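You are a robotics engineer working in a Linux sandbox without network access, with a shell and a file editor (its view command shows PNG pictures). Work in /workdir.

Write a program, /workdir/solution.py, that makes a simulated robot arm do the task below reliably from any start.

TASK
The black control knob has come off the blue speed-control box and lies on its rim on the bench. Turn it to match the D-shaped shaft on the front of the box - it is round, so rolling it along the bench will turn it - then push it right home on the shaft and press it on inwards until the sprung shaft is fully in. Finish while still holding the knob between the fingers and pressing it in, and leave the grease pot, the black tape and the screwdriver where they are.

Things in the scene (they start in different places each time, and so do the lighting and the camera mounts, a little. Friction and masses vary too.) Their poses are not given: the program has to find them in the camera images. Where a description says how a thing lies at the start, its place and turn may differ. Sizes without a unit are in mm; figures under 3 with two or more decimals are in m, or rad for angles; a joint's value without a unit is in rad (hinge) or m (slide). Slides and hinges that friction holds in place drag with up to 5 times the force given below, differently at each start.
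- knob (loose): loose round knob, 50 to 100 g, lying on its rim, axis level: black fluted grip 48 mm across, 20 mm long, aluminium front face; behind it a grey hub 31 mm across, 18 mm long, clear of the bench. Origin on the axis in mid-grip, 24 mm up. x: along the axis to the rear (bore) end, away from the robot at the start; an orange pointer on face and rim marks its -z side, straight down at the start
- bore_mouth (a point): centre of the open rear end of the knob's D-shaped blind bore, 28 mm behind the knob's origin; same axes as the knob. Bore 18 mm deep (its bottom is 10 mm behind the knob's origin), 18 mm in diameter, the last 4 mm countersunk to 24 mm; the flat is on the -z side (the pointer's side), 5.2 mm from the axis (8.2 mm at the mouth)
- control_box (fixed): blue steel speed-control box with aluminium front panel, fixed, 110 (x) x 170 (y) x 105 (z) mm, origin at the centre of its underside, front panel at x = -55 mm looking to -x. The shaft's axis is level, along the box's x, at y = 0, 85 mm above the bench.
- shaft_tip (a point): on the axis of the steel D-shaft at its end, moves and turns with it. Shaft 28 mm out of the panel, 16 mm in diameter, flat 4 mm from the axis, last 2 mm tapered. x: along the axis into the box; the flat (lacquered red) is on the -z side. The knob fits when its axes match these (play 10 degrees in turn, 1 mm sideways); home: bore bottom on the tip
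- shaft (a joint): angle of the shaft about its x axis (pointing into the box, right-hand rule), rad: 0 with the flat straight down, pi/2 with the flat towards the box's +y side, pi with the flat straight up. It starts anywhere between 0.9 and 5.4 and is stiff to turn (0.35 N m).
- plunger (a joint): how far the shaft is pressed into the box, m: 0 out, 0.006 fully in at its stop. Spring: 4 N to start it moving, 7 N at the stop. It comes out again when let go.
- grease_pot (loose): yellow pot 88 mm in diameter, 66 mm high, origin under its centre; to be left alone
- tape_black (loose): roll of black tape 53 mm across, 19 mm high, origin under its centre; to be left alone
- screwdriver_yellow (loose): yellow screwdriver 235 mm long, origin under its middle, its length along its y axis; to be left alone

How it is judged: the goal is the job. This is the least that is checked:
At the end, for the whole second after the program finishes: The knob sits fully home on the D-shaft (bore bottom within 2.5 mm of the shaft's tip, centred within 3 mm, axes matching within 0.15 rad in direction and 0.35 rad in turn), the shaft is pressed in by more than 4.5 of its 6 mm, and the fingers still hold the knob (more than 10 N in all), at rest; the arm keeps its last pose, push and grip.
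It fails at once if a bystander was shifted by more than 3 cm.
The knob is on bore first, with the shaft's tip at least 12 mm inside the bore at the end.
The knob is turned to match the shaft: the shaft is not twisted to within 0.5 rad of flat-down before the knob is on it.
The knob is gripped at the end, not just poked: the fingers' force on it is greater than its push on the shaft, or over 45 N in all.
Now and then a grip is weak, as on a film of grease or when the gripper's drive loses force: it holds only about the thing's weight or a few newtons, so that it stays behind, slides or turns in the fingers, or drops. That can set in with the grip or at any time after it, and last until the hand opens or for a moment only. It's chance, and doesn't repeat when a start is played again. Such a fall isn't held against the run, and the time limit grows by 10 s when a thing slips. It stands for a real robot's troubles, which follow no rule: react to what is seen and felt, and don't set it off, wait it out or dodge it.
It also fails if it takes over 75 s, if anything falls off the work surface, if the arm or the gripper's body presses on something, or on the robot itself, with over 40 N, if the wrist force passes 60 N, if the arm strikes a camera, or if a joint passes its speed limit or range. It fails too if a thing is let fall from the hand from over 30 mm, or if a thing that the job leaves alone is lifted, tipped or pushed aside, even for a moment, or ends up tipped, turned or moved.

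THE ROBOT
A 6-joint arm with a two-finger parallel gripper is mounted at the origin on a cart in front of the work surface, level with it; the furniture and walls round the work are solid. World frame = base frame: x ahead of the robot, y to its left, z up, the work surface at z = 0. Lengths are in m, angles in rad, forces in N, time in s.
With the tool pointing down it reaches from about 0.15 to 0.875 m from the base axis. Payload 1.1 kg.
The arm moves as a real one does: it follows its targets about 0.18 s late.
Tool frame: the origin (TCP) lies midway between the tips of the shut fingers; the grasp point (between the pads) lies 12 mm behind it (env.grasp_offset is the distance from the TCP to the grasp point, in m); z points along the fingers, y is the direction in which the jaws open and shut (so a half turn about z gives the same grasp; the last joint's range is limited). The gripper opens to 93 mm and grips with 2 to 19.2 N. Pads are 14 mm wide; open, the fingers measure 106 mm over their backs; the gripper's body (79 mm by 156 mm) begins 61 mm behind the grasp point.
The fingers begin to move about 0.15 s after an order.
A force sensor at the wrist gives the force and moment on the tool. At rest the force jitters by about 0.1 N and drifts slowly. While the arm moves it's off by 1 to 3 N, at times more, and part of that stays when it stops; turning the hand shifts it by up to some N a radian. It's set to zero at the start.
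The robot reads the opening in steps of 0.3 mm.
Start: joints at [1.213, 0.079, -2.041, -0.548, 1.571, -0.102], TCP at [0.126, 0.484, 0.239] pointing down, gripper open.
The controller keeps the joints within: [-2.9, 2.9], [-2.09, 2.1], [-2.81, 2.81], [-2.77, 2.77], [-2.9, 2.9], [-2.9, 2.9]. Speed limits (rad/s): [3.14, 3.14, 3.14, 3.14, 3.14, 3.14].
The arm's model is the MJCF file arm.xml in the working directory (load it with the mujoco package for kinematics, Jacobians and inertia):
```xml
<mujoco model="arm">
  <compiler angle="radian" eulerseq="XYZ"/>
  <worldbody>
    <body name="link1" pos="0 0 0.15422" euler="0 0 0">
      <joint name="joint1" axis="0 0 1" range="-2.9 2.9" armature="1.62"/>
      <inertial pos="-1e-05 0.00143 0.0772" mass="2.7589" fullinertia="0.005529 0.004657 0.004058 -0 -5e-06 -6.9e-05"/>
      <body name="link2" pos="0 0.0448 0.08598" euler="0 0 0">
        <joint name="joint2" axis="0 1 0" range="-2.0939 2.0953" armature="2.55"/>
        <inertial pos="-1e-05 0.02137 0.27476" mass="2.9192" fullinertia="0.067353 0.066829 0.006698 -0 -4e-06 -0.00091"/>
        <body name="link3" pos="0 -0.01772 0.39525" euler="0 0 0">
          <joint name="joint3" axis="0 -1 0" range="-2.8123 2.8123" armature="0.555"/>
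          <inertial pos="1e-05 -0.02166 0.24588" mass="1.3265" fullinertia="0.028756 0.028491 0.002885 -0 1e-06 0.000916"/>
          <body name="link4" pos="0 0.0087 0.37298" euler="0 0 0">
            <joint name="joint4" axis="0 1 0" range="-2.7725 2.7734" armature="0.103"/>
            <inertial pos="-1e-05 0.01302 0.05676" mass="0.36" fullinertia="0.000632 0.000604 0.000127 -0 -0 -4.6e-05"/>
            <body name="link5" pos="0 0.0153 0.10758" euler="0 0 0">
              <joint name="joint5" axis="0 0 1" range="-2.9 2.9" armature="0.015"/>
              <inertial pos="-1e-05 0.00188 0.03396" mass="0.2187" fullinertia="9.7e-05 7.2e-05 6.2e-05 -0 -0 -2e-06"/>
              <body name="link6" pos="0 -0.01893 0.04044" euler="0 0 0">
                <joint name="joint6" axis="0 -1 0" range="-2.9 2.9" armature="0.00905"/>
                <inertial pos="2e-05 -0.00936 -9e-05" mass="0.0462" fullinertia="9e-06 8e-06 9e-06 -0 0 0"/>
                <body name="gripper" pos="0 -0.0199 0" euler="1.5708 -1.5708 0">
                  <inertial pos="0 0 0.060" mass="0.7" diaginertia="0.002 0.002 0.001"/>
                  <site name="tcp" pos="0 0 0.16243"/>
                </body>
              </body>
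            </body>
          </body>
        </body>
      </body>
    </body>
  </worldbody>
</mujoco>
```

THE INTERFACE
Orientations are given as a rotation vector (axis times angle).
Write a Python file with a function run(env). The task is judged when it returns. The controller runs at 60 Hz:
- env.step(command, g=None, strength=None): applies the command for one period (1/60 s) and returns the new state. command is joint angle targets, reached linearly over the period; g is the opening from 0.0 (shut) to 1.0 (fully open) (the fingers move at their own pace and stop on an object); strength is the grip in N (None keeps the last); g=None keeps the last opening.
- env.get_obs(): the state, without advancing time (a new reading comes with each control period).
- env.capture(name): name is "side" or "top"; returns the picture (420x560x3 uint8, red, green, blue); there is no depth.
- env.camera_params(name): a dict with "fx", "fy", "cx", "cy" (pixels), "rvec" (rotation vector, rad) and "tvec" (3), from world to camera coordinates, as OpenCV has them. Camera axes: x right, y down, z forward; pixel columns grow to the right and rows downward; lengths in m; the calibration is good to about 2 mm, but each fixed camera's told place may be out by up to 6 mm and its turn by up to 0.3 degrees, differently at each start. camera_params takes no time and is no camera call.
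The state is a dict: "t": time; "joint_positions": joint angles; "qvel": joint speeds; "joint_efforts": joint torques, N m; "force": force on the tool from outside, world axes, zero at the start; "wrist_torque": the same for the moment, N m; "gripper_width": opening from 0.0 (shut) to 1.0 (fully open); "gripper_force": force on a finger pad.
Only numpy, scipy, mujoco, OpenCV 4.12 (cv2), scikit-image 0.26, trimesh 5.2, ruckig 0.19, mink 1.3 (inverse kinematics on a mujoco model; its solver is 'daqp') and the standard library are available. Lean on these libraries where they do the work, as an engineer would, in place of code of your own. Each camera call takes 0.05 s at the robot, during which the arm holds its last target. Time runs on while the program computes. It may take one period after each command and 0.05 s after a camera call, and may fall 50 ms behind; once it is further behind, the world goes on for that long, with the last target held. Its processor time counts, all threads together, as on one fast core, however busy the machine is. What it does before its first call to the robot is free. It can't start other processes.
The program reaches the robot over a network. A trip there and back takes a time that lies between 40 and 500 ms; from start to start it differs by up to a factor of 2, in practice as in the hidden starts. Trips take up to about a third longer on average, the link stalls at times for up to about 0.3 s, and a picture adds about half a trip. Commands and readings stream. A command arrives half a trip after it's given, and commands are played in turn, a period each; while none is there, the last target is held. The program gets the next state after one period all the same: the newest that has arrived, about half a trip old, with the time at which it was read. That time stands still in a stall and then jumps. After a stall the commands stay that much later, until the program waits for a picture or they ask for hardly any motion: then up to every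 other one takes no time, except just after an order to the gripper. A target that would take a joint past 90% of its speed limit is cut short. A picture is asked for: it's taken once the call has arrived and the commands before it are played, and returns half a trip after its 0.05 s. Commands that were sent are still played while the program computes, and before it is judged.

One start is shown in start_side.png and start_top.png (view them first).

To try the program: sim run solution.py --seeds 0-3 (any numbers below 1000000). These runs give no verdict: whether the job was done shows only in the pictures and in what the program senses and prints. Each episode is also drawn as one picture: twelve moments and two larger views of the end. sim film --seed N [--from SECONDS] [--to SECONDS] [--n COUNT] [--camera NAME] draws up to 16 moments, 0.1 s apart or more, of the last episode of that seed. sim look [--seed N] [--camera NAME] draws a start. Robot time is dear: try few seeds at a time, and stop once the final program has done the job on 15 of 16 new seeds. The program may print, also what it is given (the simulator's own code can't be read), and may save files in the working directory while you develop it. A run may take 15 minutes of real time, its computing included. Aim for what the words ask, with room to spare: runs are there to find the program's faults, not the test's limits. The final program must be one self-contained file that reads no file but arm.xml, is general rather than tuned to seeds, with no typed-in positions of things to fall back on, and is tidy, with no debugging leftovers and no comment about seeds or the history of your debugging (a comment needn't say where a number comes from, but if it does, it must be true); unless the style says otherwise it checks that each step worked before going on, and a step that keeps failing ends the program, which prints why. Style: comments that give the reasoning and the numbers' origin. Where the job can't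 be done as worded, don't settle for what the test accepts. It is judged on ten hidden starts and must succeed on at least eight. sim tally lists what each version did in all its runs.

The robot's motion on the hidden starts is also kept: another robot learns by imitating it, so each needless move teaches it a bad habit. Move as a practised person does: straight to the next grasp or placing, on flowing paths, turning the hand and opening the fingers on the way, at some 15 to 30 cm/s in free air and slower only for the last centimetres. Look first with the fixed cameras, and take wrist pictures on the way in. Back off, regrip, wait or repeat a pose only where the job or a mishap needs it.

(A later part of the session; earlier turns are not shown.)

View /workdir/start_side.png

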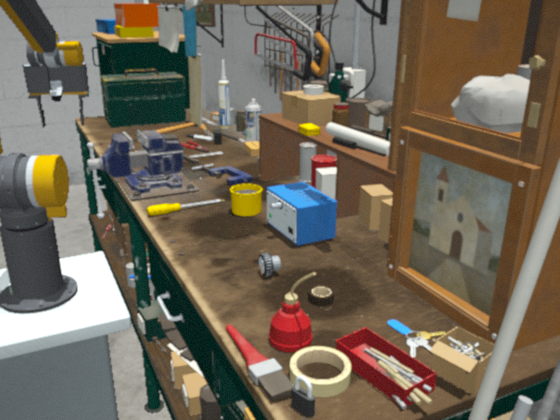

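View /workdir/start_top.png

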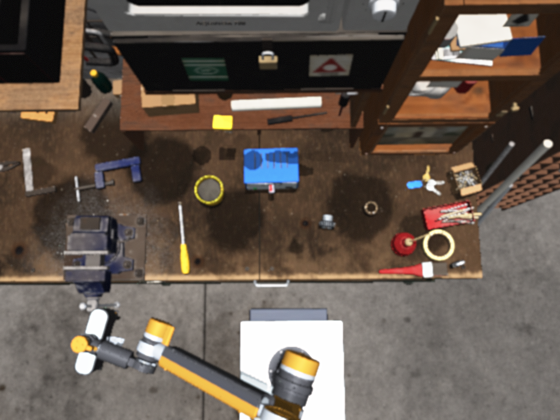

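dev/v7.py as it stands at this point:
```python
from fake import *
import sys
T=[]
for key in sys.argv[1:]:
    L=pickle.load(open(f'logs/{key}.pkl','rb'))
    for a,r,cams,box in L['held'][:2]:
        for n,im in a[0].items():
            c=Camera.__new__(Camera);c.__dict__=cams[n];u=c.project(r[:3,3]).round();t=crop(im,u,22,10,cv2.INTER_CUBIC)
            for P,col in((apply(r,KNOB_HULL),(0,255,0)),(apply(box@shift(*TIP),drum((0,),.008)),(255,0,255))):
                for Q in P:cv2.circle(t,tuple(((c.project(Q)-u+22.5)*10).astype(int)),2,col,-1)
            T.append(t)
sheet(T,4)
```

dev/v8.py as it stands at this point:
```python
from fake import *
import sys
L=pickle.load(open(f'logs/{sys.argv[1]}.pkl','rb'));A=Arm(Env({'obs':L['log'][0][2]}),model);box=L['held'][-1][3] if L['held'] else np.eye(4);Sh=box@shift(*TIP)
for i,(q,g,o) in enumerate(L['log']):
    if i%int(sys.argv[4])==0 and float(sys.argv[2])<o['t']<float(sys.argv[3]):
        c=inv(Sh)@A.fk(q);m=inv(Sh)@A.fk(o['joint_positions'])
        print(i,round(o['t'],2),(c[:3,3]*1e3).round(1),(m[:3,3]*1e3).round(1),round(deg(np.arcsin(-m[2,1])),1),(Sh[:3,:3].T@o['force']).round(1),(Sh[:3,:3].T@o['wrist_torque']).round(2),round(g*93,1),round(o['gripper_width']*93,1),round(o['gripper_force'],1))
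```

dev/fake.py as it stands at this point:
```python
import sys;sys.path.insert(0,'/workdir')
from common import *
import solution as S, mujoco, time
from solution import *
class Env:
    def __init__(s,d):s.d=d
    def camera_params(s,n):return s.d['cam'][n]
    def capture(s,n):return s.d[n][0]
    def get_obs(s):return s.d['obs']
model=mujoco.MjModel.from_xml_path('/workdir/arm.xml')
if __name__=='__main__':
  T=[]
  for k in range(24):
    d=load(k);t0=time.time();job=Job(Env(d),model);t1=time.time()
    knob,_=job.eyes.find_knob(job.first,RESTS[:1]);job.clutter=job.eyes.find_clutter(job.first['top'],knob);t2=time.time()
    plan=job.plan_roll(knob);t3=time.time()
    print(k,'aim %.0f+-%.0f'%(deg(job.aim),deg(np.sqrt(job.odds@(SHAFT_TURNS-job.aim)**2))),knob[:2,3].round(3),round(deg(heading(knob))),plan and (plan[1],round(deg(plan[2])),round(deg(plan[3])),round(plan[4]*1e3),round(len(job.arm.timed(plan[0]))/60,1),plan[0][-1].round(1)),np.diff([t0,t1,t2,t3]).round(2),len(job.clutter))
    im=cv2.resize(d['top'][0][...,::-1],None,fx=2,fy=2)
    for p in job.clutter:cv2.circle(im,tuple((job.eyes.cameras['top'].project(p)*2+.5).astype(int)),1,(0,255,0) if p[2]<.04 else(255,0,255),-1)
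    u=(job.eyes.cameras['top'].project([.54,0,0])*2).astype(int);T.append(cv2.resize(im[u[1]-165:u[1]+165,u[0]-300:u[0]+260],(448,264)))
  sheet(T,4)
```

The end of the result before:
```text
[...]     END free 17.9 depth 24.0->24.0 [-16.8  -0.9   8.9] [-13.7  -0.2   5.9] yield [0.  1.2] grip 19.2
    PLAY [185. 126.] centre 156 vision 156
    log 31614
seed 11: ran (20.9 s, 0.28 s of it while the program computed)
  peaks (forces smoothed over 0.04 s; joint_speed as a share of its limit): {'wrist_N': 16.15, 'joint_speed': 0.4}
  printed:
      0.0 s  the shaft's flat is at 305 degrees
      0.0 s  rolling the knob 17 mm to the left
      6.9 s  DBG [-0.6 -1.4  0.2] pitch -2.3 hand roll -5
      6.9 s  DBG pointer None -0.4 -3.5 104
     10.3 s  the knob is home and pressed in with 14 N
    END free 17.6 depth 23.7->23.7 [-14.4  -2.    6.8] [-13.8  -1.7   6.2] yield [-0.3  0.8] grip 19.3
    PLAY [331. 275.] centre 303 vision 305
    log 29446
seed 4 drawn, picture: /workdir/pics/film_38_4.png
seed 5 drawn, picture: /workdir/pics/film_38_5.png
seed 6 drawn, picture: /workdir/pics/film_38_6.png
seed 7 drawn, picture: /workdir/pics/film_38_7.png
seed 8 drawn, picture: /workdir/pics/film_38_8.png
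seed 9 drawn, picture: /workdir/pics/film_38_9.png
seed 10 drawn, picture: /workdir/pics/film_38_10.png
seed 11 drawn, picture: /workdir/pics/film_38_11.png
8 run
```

```bash
cd /workdir; python dev/v7.py 43388 42756 39982 31614; echo 42756; python dev/v8.py 42756 8.2 27 12 | cut -c1-150; echo; python dev/v8.py 43388 9 14 12; echo;  python dev/v8.py 20625 4.5 7.2 6
```

View /workdir/z.png

```text
42756
396 8.24 [-36.5  -0.4  -7.1] [-36.7  -0.3  -7.2] -2.0 [ 0.1 -0.2 -0.7] [-0.01  0.24  0.01] 24.0 47.5 19.2
408 8.44 [-31.7  -0.7  -7.1] [-36.7  -0.3  -7.2] -2.0 [ 0.2 -0.2 -0.7] [-0.01  0.23 -0.01] 24.0 47.5 19.2
420 8.63 [-25.7  -0.7  -7.1] [-34.6   0.3  -6.3] -2.0 [ 0.2  0.2 -0.7] [ 0.01  0.24 -0.01] 24.0 47.5 19.2
432 8.84 [-20.4  -0.7  -7.1] [-29.   -0.1  -6.3] -2.0 [ 0.3 -0.1 -0.5] [ 0.01  0.23 -0.01] 24.0 47.5 19.2
444 9.04 [-18.6  -0.7  -7.1] [-24.1  -0.5  -7.6] -2.0 [-4.5  0.1  0.8] [ 0.02  0.78 -0.02] 24.0 47.5 19.2
456 9.24 [-17.6  -0.7  -6.7] [-20.9  -0.5  -7.8] -2.0 [-5.7 -0.   1.5] [ 0.02  0.95 -0.03] 24.0 47.5 19.2
468 9.44 [-17.5  -0.7  -6.5] [-19.5  -0.5  -7.8] -2.0 [-6.4 -0.1  1.2] [ 0.01  1.06 -0.04] 24.0 47.5 19.2
480 9.62 [-17.5  -0.9  -6.4] [-19.   -0.5  -7.7] -2.1 [-6.6 -0.3  1.3] [-0.    1.1  -0.04] 24.0 47.5 19.2
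492 9.83 [-17.4  -1.4  -6.2] [-18.7  -0.8  -7.8] -2.4 [-6.8  1.9  1.6] [0.35 1.1  0.18] 24.0 47.5 19.2
504 10.03 [-17.4  -1.8  -6.1] [-18.6  -1.4  -7.8] -5.5 [-6.9  1.   1.4] [0.22 1.11 0.04] 24.0 47.5 19.2
516 10.24 [-17.4  -2.2  -5.9] [-18.6  -2.2  -7.4] -9.5 [-6.9  0.2  0.5] [ 0.12  1.12 -0.12] 24.0 47.5 19.2
528 10.43 [-17.4  -2.6  -5.8] [-18.5  -3.   -7.2] -13.3 [-7.2  0.4  0.8] [ 0.05  1.11 -0.25] 24.0 47.5 19.2
540 10.64 [-17.4  -2.6  -5.8] [-18.4  -3.7  -6.9] -17.5 [-6.8 -0.3  1.1] [-0.03  1.06 -0.39] 24.0 47.5 19.2
552 10.84 [-17.4  -2.1  -5.9] [-18.3  -4.   -6.7] -20.3 [-6.9 -1.9  1.9] [-0.24  0.99 -0.6 ] 24.0 47.5 19.2
564 11.04 [-17.4  -1.7  -5.9] [-17.7  -1.7  -7.6] -18.1 [-5.5  1.2  2. ] [ 0.21  0.83 -0.18] 24.0 47.5 19.2
576 11.22 [-17.4  -1.3  -6. ] [-17.6  -1.   -7.6] -14.7 [-4.9  0.9  1.2] [ 0.23  0.8  -0.1 ] 24.0 47.5 19.2
588 11.44 [-17.4  -0.8  -6. ] [-17.4  -0.5  -7.4] -10.3 [-5.   1.6  1.9] [ 0.24  0.76 -0.02] 24.0 47.5 19.2
600 11.64 [-17.4  -0.3  -6. ] [-17.3  -0.   -7.3] -6.3 [-4.9  1.4  2.7] [0.22 0.73 0.05] 24.0 47.5 19.2
612 11.84 [-17.4   0.2  -5.9] [-17.2   0.4  -7.1] -2.3 [-4.5  0.9  2.5] [0.16 0.71 0.08] 24.0 47.5 19.2
624 12.03 [-17.4   0.7  -5.8] [-17.    0.6  -6.3] 1.5 [-4.3 -0.   1.7] [0.01 0.75 0.04] 24.0 47.5 19.2
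636 12.23 [-17.4   1.2  -5.7] [-16.8   0.9  -5.5] 5.5 [-3.9  0.1  1.9] [-0.01  0.71  0.06] 24.0 47.5 19.2
648 12.44 [-17.4   1.6  -5.5] [-16.6   1.3  -5.1] 9.6 [-4.  -0.2  1.8] [-0.07  0.65  0.09] 24.0 47.5 19.2
660 12.64 [-17.4   2.1  -5.2] [-16.4   1.7  -4.8] 13.6 [-3.8 -1.   2. ] [-0.1   0.6   0.09] 24.0 47.5 19.2
672 12.84 [-15.9   2.1  -5.4] [-15.6   1.5  -4.2] 17.6 [-0.8 -0.8  0.8] [-0.22  0.23 -0.02] 24.0 47.5 19.2
684 13.04 [-10.4   2.1  -5.5] [-15.5   1.7  -4.3] 20.3 [0.1 0.1 2. ] [-0.   -0.03  0.06] 24.0 47.5 19.2
696 13.22 [-8.7  2.  -5.3] [-14.2   1.8  -5.3] 19.7 [-4.4 -0.2  3.3] [0.03 0.46 0.23] 24.0 47.5 19.2
708 13.44 [-8.3  1.9 -4.9] [-10.5   1.9  -5.8] 19.3 [-5.3 -0.9  3.2] [-0.08  0.68  0.25] 24.0 47.5 19.2
720 13.63 [-8.2  1.9 -4.7] [-9.5  1.9 -5.8] 19.2 [-5.9 -0.9  2.9] [-0.06  0.74  0.27] 24.0 47.5 19.2
732 13.83 [-8.2  2.2 -4.3] [-9.4  1.9 -6. ] 19.2 [-5.7 -0.4  3.3] [-0.02  0.73  0.3 ] 24.0 47.5 19.2
744 14.04 [-8.2  2.7 -4. ] [-9.1  2.3 -5.5] 20.6 [-4.9 -2.7  1.7] [-0.43  0.73  0.05] 24.0 47.5 19.2
756 14.24 [-8.2  3.  -3.7] [-8.8  2.7 -5. ] 24.1 [-4.6 -1.8  2.5] [-0.34  0.66  0.15] 24.0 47.5 19.2
768 14.44 [-8.2  3.1 -3.5] [-9.   3.2 -4.6] 27.9 [-4.6 -2.4  3.1] [-0.37  0.59  0.19] 24.0 47.5 19.2
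780 14.62 [-8.2  2.6 -3.6] [-8.9  3.4 -4.4] 31.0 [-4.6 -1.3  3.9] [-0.16  0.48  0.31] 24.0 47.5 19.2
792 14.84 [-8.2  2.2 -3.6] [-8.5  3.2 -4.7] 29.8 [-4.9  0.2  5. ] [0.25 0.44 0.48] 24.0 47.5 19.2
804 15.04 [-8.2  1.7 -3.5] [-8.2  2.8 -4.9] 26.1 [-5.1  0.6  3.4] [0.11 0.62 0.42] 24.0 47.5 19.2
816 15.24 [-8.2  1.3 -3.5] [-8.4  2.3 -5.2] 22.1 [-5.3  0.1  2.8] [0.06 0.67 0.36] 24.0 47.5 19.2
828 15.43 [-8.2  0.8 -3.4] [-9.   1.8 -5.6] 18.3 [-4.   0.1  2.4] [-0.01  0.6   0.23] 24.0 47.5 19.2
840 15.64 [-8.2  0.4 -3.5] [-8.9  1.2 -5.2] 15.4 [-1.5  0.9 -0.3] [0.1  0.47 0.23] 24.0 47.5 19.2
852 15.84 [-4.7  0.8 -3.7] [-8.5  0.7 -4.8] 11.8 [-0.4  0.7 -0.9] [0.06 0.39 0.14] 24.0 47.5 19.2
864 16.04 [-1.9  0.9 -3.8] [-8.   0.8 -4. ] 8.9 [ 0.1 -0.1 -0.4] [-0.09  0.22  0.  ] 24.0 47.5 19.2
876 16.24 [-0.1  0.9 -3.8] [-5.2  0.9 -3.3] 10.3 [-0.2 -0.9 -1.9] [-0.2   0.42 -0.02] 24.0 47.5 19.2
888 16.44 [ 2.1  0.9 -3.5] [-2.6  1.  -3.5] 11.1 [-4.7 -1.2  1.2] [-0.21  0.89  0.07] 24.0 47.5 19.2
900 16.63 [ 2.6  0.9 -3.3] [-0.7  1.  -3.6] 11.2 [-6.  -1.2  2. ] [-0.2   1.    0.09] 24.0 47.5 19.2
912 16.84 [ 3.4  0.8 -3.1] [ 1.2  1.  -3.6] 11.3 [-7.  -1.5  2.3] [-0.23  1.14  0.12] 24.0 47.5 19.2
924 17.03 [ 4.2  0.8 -2.8] [ 1.5  1.  -3.7] 11.3 [-10.1  -2.    4. ] [-0.25  1.51  0.18] 24.0 47.5 19.2
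936 17.24 [ 4.5  0.7 -2.2] [ 1.6  1.1 -3.9] 11.3 [-15.4  -2.7   7. ] [-0.29  2.1   0.26] 24.0 47.5 19.2
948 17.44 [ 4.6  0.5 -1.4] [ 1.7  1.1 -4.1] 11.3 [-18.3  -3.1   9.5] [-0.28  2.34  0.33] 24.0 47.5 19.2
960 17.64 [ 4.6  0.4 -0.8] [ 1.7  1.1 -4. ] 11.3 [-18.   -2.7   8.8] [-0.25  2.34  0.33] 24.0 47.5 19.2
972 17.83 [ 4.6  0.4 -0.8] [ 1.6  1.1 -3.8] 11.3 [-15.7  -2.    6.1] [-0.22  2.21  0.34] 24.0 47.5 19.2
984 18.04 [ 4.6  0.4 -0.8] [ 1.6  1.  -3.8] 11.3 [-14.7  -1.8   5.2] [-0.21  2.15  0.34] 24.0 47.5 19.2
996 18.24 [ 4.6  0.4 -0.8] [ 1.6  1.  -3.8] 11.3 [-14.9  -1.7   5.2] [-0.2   2.14  0.34] 24.0 47.5 19.2
1008 18.44 [ 4.6  0.4 -0.8] [ 1.6  1.  -3.8] 11.3 [-14.9  -1.7   5.2] [-0.2   2.14  0.34] 24.0 47.5 19.2
1020 18.64 [ 4.5  0.5 -1.2] [ 1.6  1.  -3.8] 11.3 [-14.7  -1.7   5.2] [-0.21  2.15  0.33] 24.0 47.5 19.2
1032 18.84 [-0.3  0.6 -2.2] [ 1.6  1.  -3.8] 11.3 [-14.7  -1.8   5.1] [-0.2   2.15  0.33] 24.0 47.5 19.2
1044 19.04 [-6.2  0.6 -2.4] [ 1.3  1.  -3.4] 11.3 [-6.6 -0.5 -0.4] [-0.17  1.32  0.18] 24.0 47.5 19.2
1056 19.23 [-8.4  0.8 -3.1] [-2.4  0.9 -3.5] 11.4 [-4.4  1.7  0.8] [0.21 0.93 0.32] 24.0 47.5 19.2
1068 19.43 [-8.7  0.9 -3.6] [-5.4  0.7 -2.9] 11.4 [ 5.3  2.5 -3.6] [ 0.23 -0.22  0.1 ] 24.0 47.5 19.2
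1080 19.62 [-8.8  1.2 -3.8] [-6.9  0.7 -3. ] 11.3 [ 4.1  2.5 -2.8] [ 0.21 -0.16  0.1 ] 24.0 47.5 19.2
1092 19.83 [-8.8  1.6 -3.8] [-8.5  1.  -3.3] 11.7 [ 2.  -0.8 -2.2] [-0.27  0.11 -0.11] 24.0 47.5 19.2
1104 20.04 [-8.8  1.9 -3.7] [-8.7  1.2 -3.2] 14.1 [ 1.6 -1.1 -2.4] [-0.33  0.22 -0.12] 24.0 47.5 19.2
1116 20.23 [-8.8  2.3 -3.7] [-8.7  1.6 -3.4] 16.6 [ 1.1 -1.  -1.7] [-0.34  0.22 -0.1 ] 24.0 47.5 19.2
1128 20.44 [-8.8  2.6 -3.6] [-8.7  2.  -3.6] 19.7 [ 1.4 -1.1 -1.7] [-0.36  0.18 -0.13] 24.0 47.5 19.2
1140 20.63 [-8.8  2.9 -3.4] [-8.7  2.3 -3.6] 22.3 [ 1.4 -1.1 -1.8] [-0.43  0.18 -0.15] 24.0 47.5 19.2
1152 20.84 [-8.8  3.2 -3.3] [-8.7  2.5 -3.6] 25.2 [ 1.9 -1.3 -1.7] [-0.53  0.14 -0.19] 24.0 47.5 19.2
1164 21.04 [-8.8  3.5 -3.1] [-8.8  2.7 -3.4] 27.9 [ 4.7 -1.5 -1.3] [-0.59 -0.27 -0.41] 24.0 47.5 19.2
1176 21.24 [-8.8  3.8 -2.9] [-8.8  3.  -3.3] 30.7 [ 4.5 -1.7 -1.1] [-0.71 -0.16 -0.44] 24.0 47.5 19.2
1188 21.43 [-8.8  4.  -2.7] [-8.8  3.3 -3.2] 33.4 [ 3.3 -2.8 -1.1] [-0.86 -0.06 -0.45] 24.0 47.5 19.2
1200 21.64 [-8.8  4.2 -2.5] [-8.8  3.5 -3.1] 36.3 [ 2.5 -3.4 -1.2] [-1.04  0.01 -0.5 ] 24.0 47.5 19.2
1212 21.84 [-8.8  4.1 -2.4] [-8.8  3.7 -2.8] 39.1 [ 2.3 -3.9 -1. ] [-1.1   0.06 -0.5 ] 24.0 47.5 19.2
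1224 22.02 [-8.8  4.  -2.4] [-8.8  3.9 -2.8] 40.7 [ 2.  -4.3 -0.7] [-1.16  0.09 -0.49] 24.0 47.5 19.2
1236 22.24 [-8.8  3.8 -2.4] [-8.8  3.9 -2.7] 41.2 [ 2.9 -4.2 -2.4] [-1.22  0.09 -0.6 ] 24.0 47.5 19.2
1248 22.43 [-8.8  3.7 -2.5] [-8.8  3.9 -2.7] 41.3 [ 3.2 -3.8 -2.7] [-1.27  0.09 -0.64] 24.0 47.5 19.2
1260 22.64 [-8.8  3.5 -2.5] [-8.8  3.8 -2.6] 41.3 [ 3.1 -3.7 -3.3] [-1.27  0.13 -0.62] 24.0 47.5 19.2
1272 22.84 [-8.8  3.4 -2.6] [-8.8  3.8 -2.6] 41.4 [ 3.3 -3.  -3.5] [-1.25  0.15 -0.57] 24.0 47.5 19.2
1284 23.03 [-8.8  3.3 -2.7] [-8.8  3.7 -2.5] 41.4 [ 3.3 -2.5 -3.6] [-1.17  0.16 -0.53] 24.0 47.5 19.2
1296 23.23 [-8.8  3.2 -2.9] [-8.8  3.7 -2.5] 41.4 [ 3.2 -2.  -3.4] [-1.07  0.12 -0.47] 24.0 47.5 19.2
1308 23.43 [-8.8  3.1 -3. ] [-8.8  3.6 -2.5] 41.4 [ 3.4 -1.1 -3. ] [-0.94  0.08 -0.4 ] 24.0 47.5 19.2
1320 23.64 [-8.8  3.1 -3.1] [-8.8  3.6 -2.6] 41.4 [ 3.5 -0.6 -2.4] [-0.79  0.03 -0.33] 24.0 47.5 19.2
1332 23.84 [-8.8  3.1 -3.1] [-8.8  3.6 -2.6] 41.4 [ 3.3 -0.  -1.7] [-0.66 -0.05 -0.28] 24.0 47.5 19.2
1344 24.02 [-8.8  3.  -3.3] [-8.8  3.6 -2.6] 41.4 [ 3.   0.1 -1.2] [-0.55 -0.05 -0.2 ] 24.0 47.5 19.2
1356 24.23 [-8.8  2.7 -3.5] [-8.8  3.5 -2.9] 41.2 [-0.8  2.7  2.2] [0.14 0.04 0.39] 24.0 47.5 19.2
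1368 24.43 [-8.8  2.4 -3.5] [-8.7  3.4 -3.2] 39.0 [-1.   3.4  2.7] [0.46 0.09 0.47] 24.0 47.5 19.2
1380 24.64 [-8.8  2.3 -3.6] [-8.7  3.1 -3.3] 36.0 [-0.4  3.8  1.9] [0.56 0.06 0.49] 24.0 47.5 19.2
1392 24.84 [-8.8  2.2 -3.7] [-8.7  2.9 -3.4] 33.1 [-0.1  4.   2.2] [0.68 0.05 0.5 ] 24.0 47.5 19.2
1404 25.04 [-8.8  2.1 -3.8] [-8.7  2.7 -3.6] 30.3 [-0.3  4.4  2.1] [0.65 0.05 0.48] 24.0 47.5 19.2
1416 25.24 [-8.8  2.  -3.9] [-8.7  2.5 -3.7] 27.5 [-0.3  4.1  2. ] [0.64 0.07 0.49] 24.0 47.5 19.2
1428 25.43 [-8.8  1.9 -3.9] [-8.7  2.3 -3.8] 24.9 [-0.3  4.6  2. ] [0.64 0.07 0.48] 24.0 47.5 19.2
1440 25.64 [-8.8  1.8 -3.9] [-8.8  2.  -3.8] 21.9 [1.1 4.3 2.3] [ 0.68 -0.09  0.42] 24.0 47.5 19.2
1452 25.82 [-8.8  1.7 -3.9] [-8.9  1.7 -3.9] 19.3 [1.8 4.  2.4] [ 0.65 -0.27  0.34] 24.0 47.5 19.2
1464 26.03 [-8.8  1.6 -3.9] [-9.1  1.3 -4.3] 16.3 [1.1 3.4 2. ] [ 0.5  -0.12  0.29] 24.0 47.5 19.2
1476 26.24 [-8.8  1.4 -3.8] [-9.2  0.9 -4.6] 13.4 [0.8 2.4 0.5] [0.28 0.04 0.19] 24.0 47.5 19.2
1488 26.43 [-8.8  1.1 -3.8] [-9.2  0.6 -4.7] 10.7 [ 0.2  0.7 -0.5] [0.06 0.17 0.08] 24.0 47.5 19.2
1500 26.64 [-8.8  0.8 -3.9] [-9.1  0.4 -4.5] 7.8 [ 0.3 -0.2 -0.9] [-0.1   0.23 -0.01] 24.0 47.5 19.2
1512 26.84 [-8.8  0.5 -3.9] [-8.9  0.6 -4.1] 5.0 [ 0.4 -0.3 -0.5] [-0.08  0.23 -0.01] 24.0 47.5 19.2

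396 9.02 [-29.5   0.   -7. ] [-37.   -4.1  -7. ] 1.8 [ 0.   0.8 -1.2] [-0.    0.28 -0.  ] 24.0 47.5 19.2
408 9.22 [-23.5   0.2  -7. ] [-35.   -1.8  -7. ] 1.8 [ 0.4  0.6 -0.7] [-0.    0.28  0.01] 24.0 47.5 19.2
420 9.43 [-19.2   0.2  -7. ] [-29.8  -0.1  -7. ] 1.8 [-0.1  1.1 -0.9] [-0.    0.29  0.01] 24.0 47.5 19.2
432 9.62 [-18.3   0.2  -7. ] [-24.2   0.9  -7. ] 1.8 [ 0.3  0.7 -0.8] [-0.01  0.27  0.01] 24.0 47.5 19.2
444 9.82 [-15.1   0.2  -7. ] [-20.2   0.5  -7.3] 1.8 [-0.7 -0.3 -1.1] [-0.11  0.41 -0.06] 24.0 47.5 19.2
456 10.01 [-12.8   0.2  -6.9] [-18.9  -0.   -7.5] 1.7 [-2.2 -0.7 -0.9] [-0.21  0.62 -0.14] 24.0 47.5 19.2
468 10.22 [-10.3   0.2  -6.9] [-15.5  -0.3  -7.1] 1.7 [-1.4 -1.3 -1.1] [-0.36  0.51 -0.23] 24.0 47.5 19.2
480 10.43 [-7.6  0.1 -6.8] [-13.3  -0.4  -7.2] 1.7 [-2.3 -2.5 -1.4] [-0.51  0.61 -0.32] 24.0 47.5 19.2
492 10.62 [-6.  -0.  -6.8] [-10.9  -0.4  -7.2] 1.7 [-2.8 -3.5 -1.3] [-0.62  0.71 -0.4 ] 24.0 47.5 19.2
504 10.82 [-5.7 -0.2 -6.7] [-8.4 -0.5 -7.2] 1.7 [-3.  -3.8 -1.5] [-0.68  0.73 -0.41] 24.0 47.5 19.2
516 10.99 [-4.6 -0.5 -6.7] [-6.9 -0.5 -7.2] 1.7 [-4.3 -3.2 -0.6] [-0.67  0.89 -0.38] 24.0 47.5 19.2
528 11.22 [-3.7 -0.7 -6.6] [-6.2 -0.5 -7.2] 1.8 [-4.7 -3.3 -0.4] [-0.62  0.93 -0.37] 24.0 47.5 19.2
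540 11.43 [-3.1 -0.9 -6.5] [-5.5 -0.5 -7.2] 1.8 [-5.1 -2.8 -0.3] [-0.58  0.99 -0.33] 24.0 47.5 19.2
552 11.62 [-2.2 -1.  -6.5] [-4.7 -0.6 -7.2] 1.8 [-5.4 -2.6 -0.6] [-0.52  1.04 -0.3 ] 24.0 47.5 19.2
564 11.81 [-1.5 -1.2 -6.5] [-4.1 -0.6 -7.2] 1.8 [-5.3 -2.2 -0.1] [-0.48  1.07 -0.28] 24.0 47.5 19.2
576 12.02 [-0.9 -1.3 -6.4] [-3.4 -0.6 -7.2] 1.8 [-5.7 -2.1 -0.1] [-0.44  1.11 -0.24] 24.0 47.5 19.2
588 12.22 [-0.2 -1.5 -6.4] [-2.7 -0.6 -7.2] 1.8 [-6.1 -1.8 -0.3] [-0.4   1.16 -0.22] 24.0 47.5 19.2
600 12.41 [ 0.4 -1.6 -6.4] [-2.2 -0.6 -7.2] 1.9 [-6.3 -1.6  0.3] [-0.37  1.19 -0.21] 24.0 47.5 19.2
612 12.62 [ 1.  -1.7 -6.3] [-1.6 -0.6 -7.2] 1.9 [-6.9 -1.3  0.2] [-0.34  1.23 -0.18] 24.0 47.5 19.2
624 12.82 [ 1.5 -1.7 -6.3] [-1.1 -0.6 -7.3] 1.9 [-7.  -1.3  0.2] [-0.32  1.26 -0.16] 24.0 47.5 19.2
636 13.03 [ 1.9 -1.8 -6.2] [-0.9 -0.6 -7.4] 1.9 [-10.3  -1.6   2.1] [-0.35  1.63 -0.17] 24.0 47.5 19.3
648 13.22 [ 2.  -1.9 -5.7] [-0.9 -0.6 -7.6] 1.9 [-13.   -1.9   3.4] [-0.37  1.94 -0.18] 24.0 47.5 19.3
660 13.43 [ 2.1 -2.  -5.3] [-0.8 -0.6 -7.6] 1.9 [-14.7  -1.6   4.6] [-0.38  2.12 -0.17] 24.0 47.5 19.3

222 4.58 [-167.7  118.   -68. ] [-163.8  113.2  -67.2] 15.0 [-0.4 -0.2 -0.2] [-0.22  0.09  0.01] 24.0 55.6 0.0
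228 4.68 [-167.7  118.   -68. ] [-165.7  115.6  -67.6] 15.0 [ 0.3 -0.2 -0.2] [-0.21  0.09  0.  ] 24.0 52.6 0.0
234 4.79 [-167.7  118.   -68. ] [-166.9  117.1  -67.9] 15.0 [-0.3 -0.5  0.4] [-0.21  0.09  0.  ] 24.0 50.8 0.0
240 4.88 [-167.7  118.   -68. ] [-167.3  117.6  -67.9] 15.0 [-0.  -0.4  0.3] [-0.22  0.09  0.  ] 24.0 50.2 0.0
246 4.98 [-167.7  118.   -68. ] [-167.5  118.   -67.8] 15.0 [-0.2 -0.2  1.4] [-0.09  0.12  0.04] 24.0 47.5 19.2
252 5.59 [-167.6  118.   -67.6] [-167.6  118.   -68. ] 15.0 [-0.2 -0.3  0.2] [-0.17  0.09  0.  ] 24.0 47.8 4.0
258 5.72 [-167.2  117.9  -64.7] [-167.6  118.   -68. ] 15.0 [-0.1 -0.4  0.5] [-0.17  0.09 -0.  ] 24.0 47.8 4.0
264 5.8 [-164.8  116.5  -59.1] [-167.6  118.   -68. ] 15.0 [-0.1 -0.4  0.4] [-0.17  0.09  0.  ] 24.0 47.8 4.0
270 5.92 [-162.9  115.2  -56.4] [-167.6  117.9  -68. ] 15.0 [ 0.5 -0.2  1.2] [-0.11 -0.04 -0.04] 24.0 47.5 19.2
276 6.01 [-162.9  115.2  -56.4] [-167.9  117.7  -68. ] 15.0 [ 0.3 -0.2 -0.1] [-0.22  0.07  0.  ] 24.0 47.5 19.2
282 6.12 [-162.9  115.2  -56.4] [-167.8  117.4  -65.3] 15.0 [-0.  -0.9 -0.9] [-0.27  0.12  0.  ] 24.0 47.5 19.2
288 6.21 [-162.9  115.2  -56.4] [-165.9  116.9  -60.9] 14.8 [-0.2 -0.  -0.5] [-0.26  0.11 -0.01] 24.0 47.5 19.2
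294 6.32 [-162.9  115.2  -56.4] [-163.9  116.2  -57.5] 14.7 [-0.1 -0.4 -0.1] [-0.25  0.11  0.  ] 24.0 47.5 19.2
300 6.41 [-162.9  115.2  -56.4] [-163.4  115.7  -56.8] 14.7 [-0.2 -0.5 -0.5] [-0.26  0.11  0.01] 24.0 47.5 19.2
306 6.52 [-162.9  115.2  -56.3] [-163.2  115.4  -56.7] 14.7 [-0.1 -0.5 -0.3] [-0.25  0.12 -0.  ] 24.0 47.5 19.2
312 6.62 [-162.8  115.1  -55.6] [-163.1  115.2  -56.6] 14.7 [-0.1 -0.5 -0. ] [-0.26  0.11 -0.01] 24.0 47.5 19.2
318 6.72 [-162.7  115.   -54.1] [-163.   115.2  -56.6] 14.7 [ 0.1 -0.3 -0.2] [-0.26  0.11 -0.  ] 24.0 47.5 19.2
324 6.82 [-162.5  114.8  -52. ] [-162.8  115.   -56.5] 14.6 [ 0.1 -0.3 -0.3] [-0.26  0.12 -0.  ] 24.0 47.5 19.2
330 6.91 [-162.2  114.4  -50.1] [-162.3  114.3  -56.3] 14.2 [-0.  -0.3 -0.6] [-0.26  0.11 -0.01] 24.0 47.5 19.2
336 7.01 [-161.9  114.   -49.7] [-162.2  114.1  -55.6] 13.1 [-0.  -0.4 -0.8] [-0.26  0.12 -0.  ] 24.0 47.5 19.2
342 7.12 [-161.7  113.8  -53.1] [-162.3  114.1  -54.3] 10.9 [-0.1 -0.5 -0.6] [-0.23  0.13 -0.01] 24.0 47.5 19.2
```

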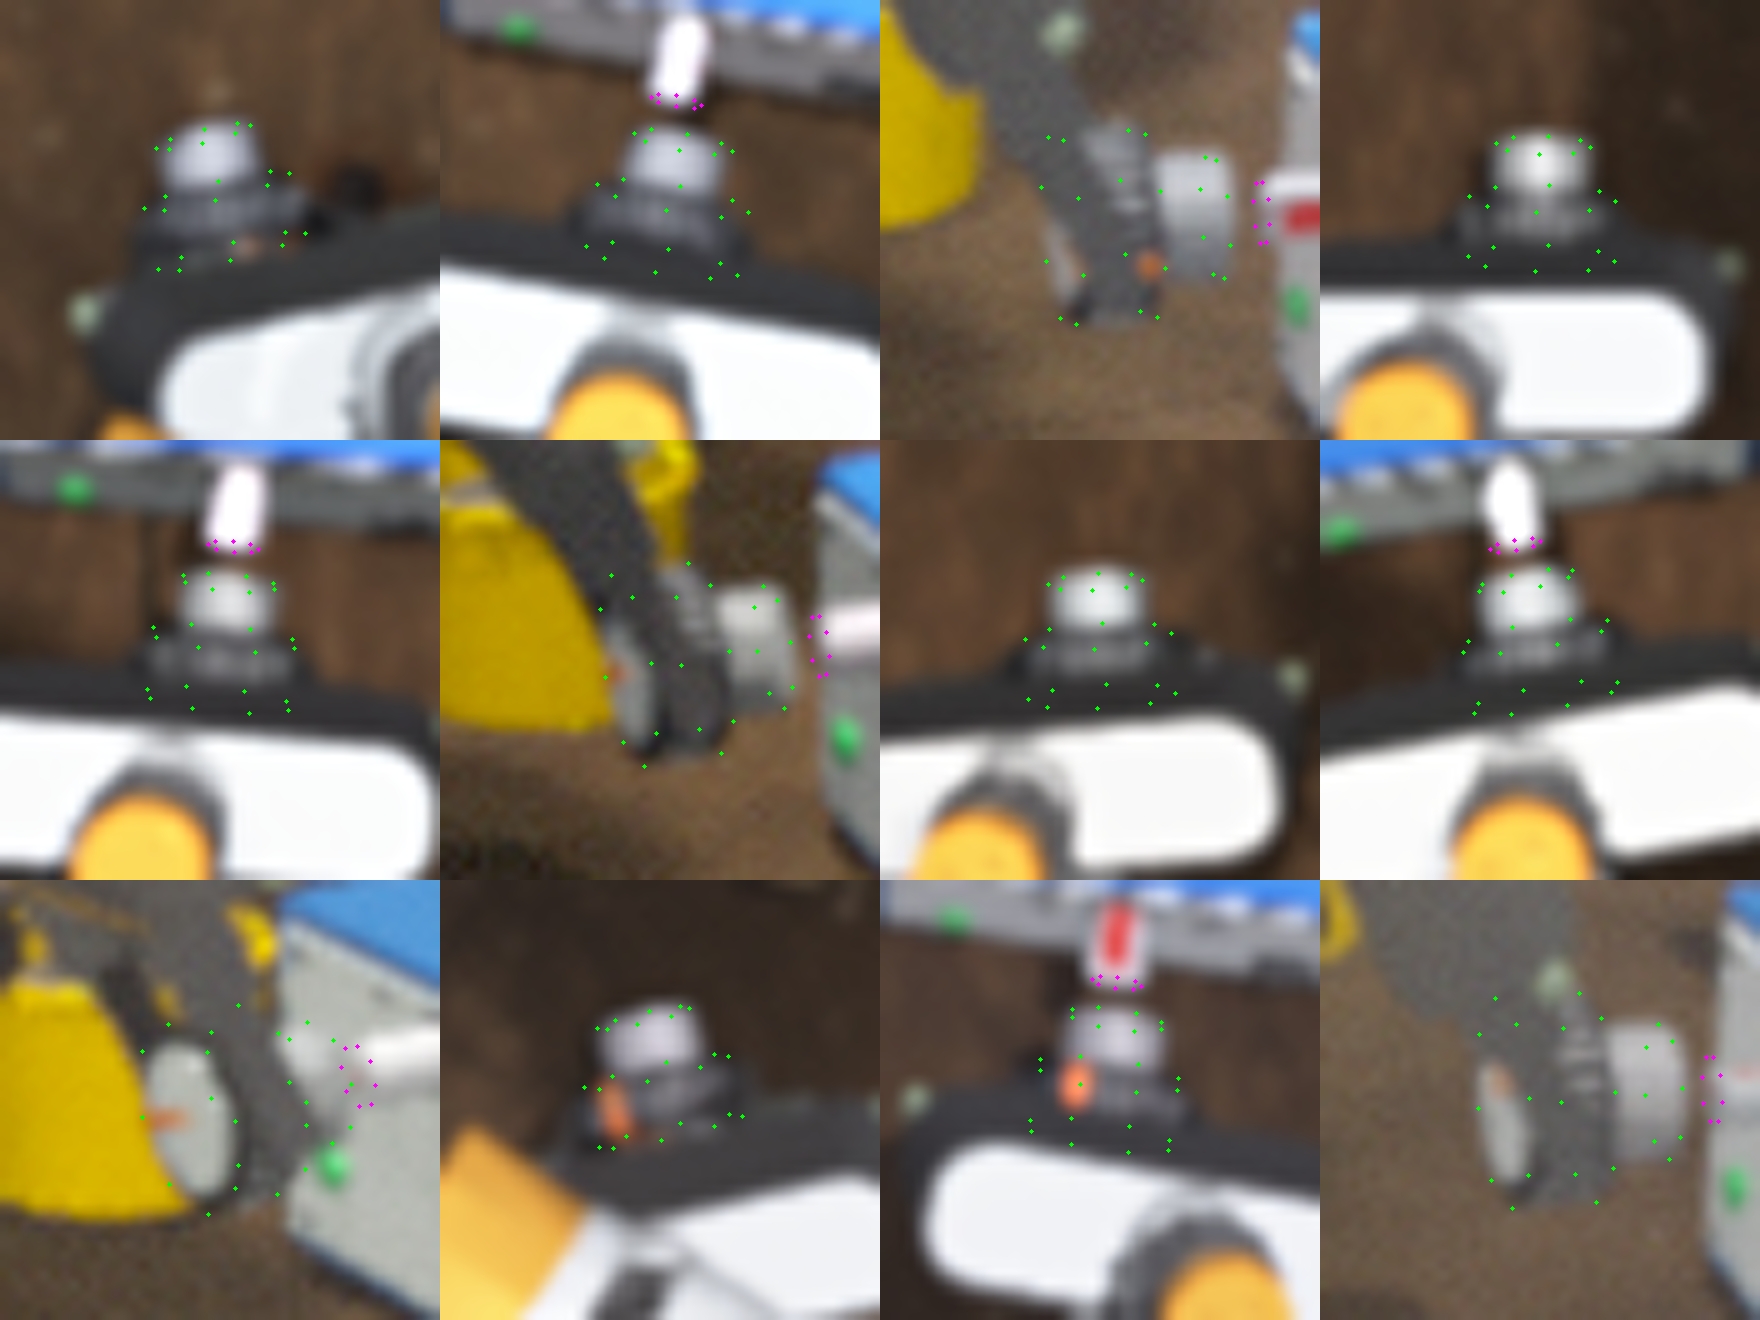

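```bash
cd /workdir; cat > dev/t7.py <<'E'
from fake import *
import glob
X=[];Y=[];Fs=[]
for f in glob.glob('logs/*.pkl'):
    L=pickle.load(open(f,'rb'));A=Arm(Env({'obs':L['log'][0][2]}),model);log=L['log'];J=np.zeros((6,6))
    for i in range(400,len(log),3):
        q,g,o=log[i]
        if norm(o['force'])>8 and abs(o['qvel']).max()<.004 and abs(log[i-30][0]-q).max()<.002:
            H=A.fk(o['joint_positions']);mujoco.mj_comPos(model,A.data);mujoco.mj_jacSite(model,A.data,J[:3],J[3:],0)
            A.data.qvel[:]=0;mujoco.mj_forward(model,A.data)
            X.append(-J[:3].T@o['force']);Y.append(log[i-22][0]-o['joint_positions']);Fs.append(o['joint_efforts']-A.data.qfrc_bias)
X,Y,Fs=map(np.array,(X,Y,Fs));print(len(X))
for j in range(6):
    k=X[:,j]@X[:,j]/(X[:,j]@Y[:,j]);print(j,round(k),'tau rms',np.sqrt((X[:,j]**2).mean()).round(2),'dq mrad',(Y[:,j]*1e3)[::max(1,len(X)//9)].round(1),X[::max(1,len(X)//9),j].round(1),Fs[::max(1,len(X)//9),j].round(1))
K=np.array([X[:,j]@X[:,j]/(X[:,j]@Y[:,j]) for j in range(6)]);print((J[:3]/K@J[:3].T*1e3).round(3))
E
python dev/t7.py
```

```text
115
0 944 tau rms 1.11 dq mrad [-1.6 -1.6 -1.1 -0.  -0.  -2.  -2.  -0.5 -1.2  1.2] [-0.8 -0.8 -1.1  0.4  0.3 -1.2 -1.2 -0.6 -1.4  1.7] [-2.3 -2.3 -2.6  1.3  1.3 -2.  -2.   0.8 -2.5  3. ]
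1 -462 tau rms 0.96 dq mrad [-2.2 -2.1 -2.2 -2.8 -2.7 -1.8 -1.8 -2.8 -2.5 -2.2] [1.4 1.4 0.8 1.3 1.2 1.1 1.1 0.6 0.5 1.1] [-1.1 -1.2 -1.9 -1.5 -1.6 -1.5 -1.5 -2.1 -2.  -1.1]
2 1011 tau rms 5.11 dq mrad [5.1 5.1 5.4 5.2 5.1 4.7 4.7 5.  4.9 5.3] [5.1 5.  5.2 4.6 4.6 5.2 5.2 4.7 5.3 5.3] [5.9 5.9 6.3 5.8 5.8 6.2 6.2 5.8 6.  5.9]
3 1790 tau rms 0.56 dq mrad [ 0.2 -0.1  0.3 -0.5 -0.8  0.5  0.5 -0.8 -0.4 -0.8] [-0.4 -0.4 -0.5 -0.3 -0.3 -0.5 -0.5 -0.5 -0.6 -0.7] [ 0.1  0.1 -0.1  0.   0.   0.   0.  -0.1 -0.1 -0.1]
4 235 tau rms 0.28 dq mrad [-1.5 -1.5 -1.4  2.   2.  -3.  -3.  -0.2 -0.2  1.7] [ 0.1  0.1 -0.3  0.5  0.5 -0.1 -0.1 -0.2 -0.1  0.5] [ 0.2  0.2 -0.2  0.3  0.3  0.2  0.2 -0.1  0.1  0.2]
5 0 tau rms 0.0 dq mrad [-0.1 -0.1 -0.8 -0.  -0.   0.1  0.1 -0.3 -0.   0.1] [0. 0. 0. 0. 0. 0. 0. 0. 0. 0.] [-0.1 -0.1 -0.1  0.1  0.1 -0.2 -0.2  0.  -0.1  0.1]
[[ 0.174  0.015 -0.019]
 [ 0.015  0.532  0.048]
 [-0.019  0.048 -0.574]]
```

```bash
cd /workdir; cat > dev/t7.py <<'E'
from fake import *
import glob
Y=[];Fs=[]
for f in glob.glob('logs/*.pkl'):
    L=pickle.load(open(f,'rb'));A=Arm(Env({'obs':L['log'][0][2]}),model);log=L['log']
    for i in range(300,len(log),2):
        q,g,o=log[i]
        if abs(o['qvel']).max()<.01 and abs(np.array([l[0] for l in log[i-32:i-10]])-log[i-22][0]).max()<.0015:
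            A.fk(o['joint_positions']);mujoco.mj_forward(model,A.data)
            Y.append(log[i-22][0]-o['joint_positions']);Fs.append(o['joint_efforts']-A.data.qfrc_bias)
Y,Fs=map(np.array,(Y,Fs));print(len(Y))
for j in range(6):print(j,np.polyfit(Y[:,j],Fs[:,j],1).round(2),np.corrcoef(Y[:,j],Fs[:,j])[0,1].round(2),Y[:,j].std().round(4))
E
python dev/t7.py
```

```text
688
0 [1.32977e+03 1.90000e-01] 0.65 0.0008
1 [1259.44    1.43] 0.84 0.0015
2 [1.11437e+03 2.30000e-01] 0.94 0.0025
3 [ 8.214e+01 -4.000e-02] 0.14 0.0007
4 [28.92  0.26] 0.08 0.0013
5 [95.09 -0.  ] 0.21 0.0002
```

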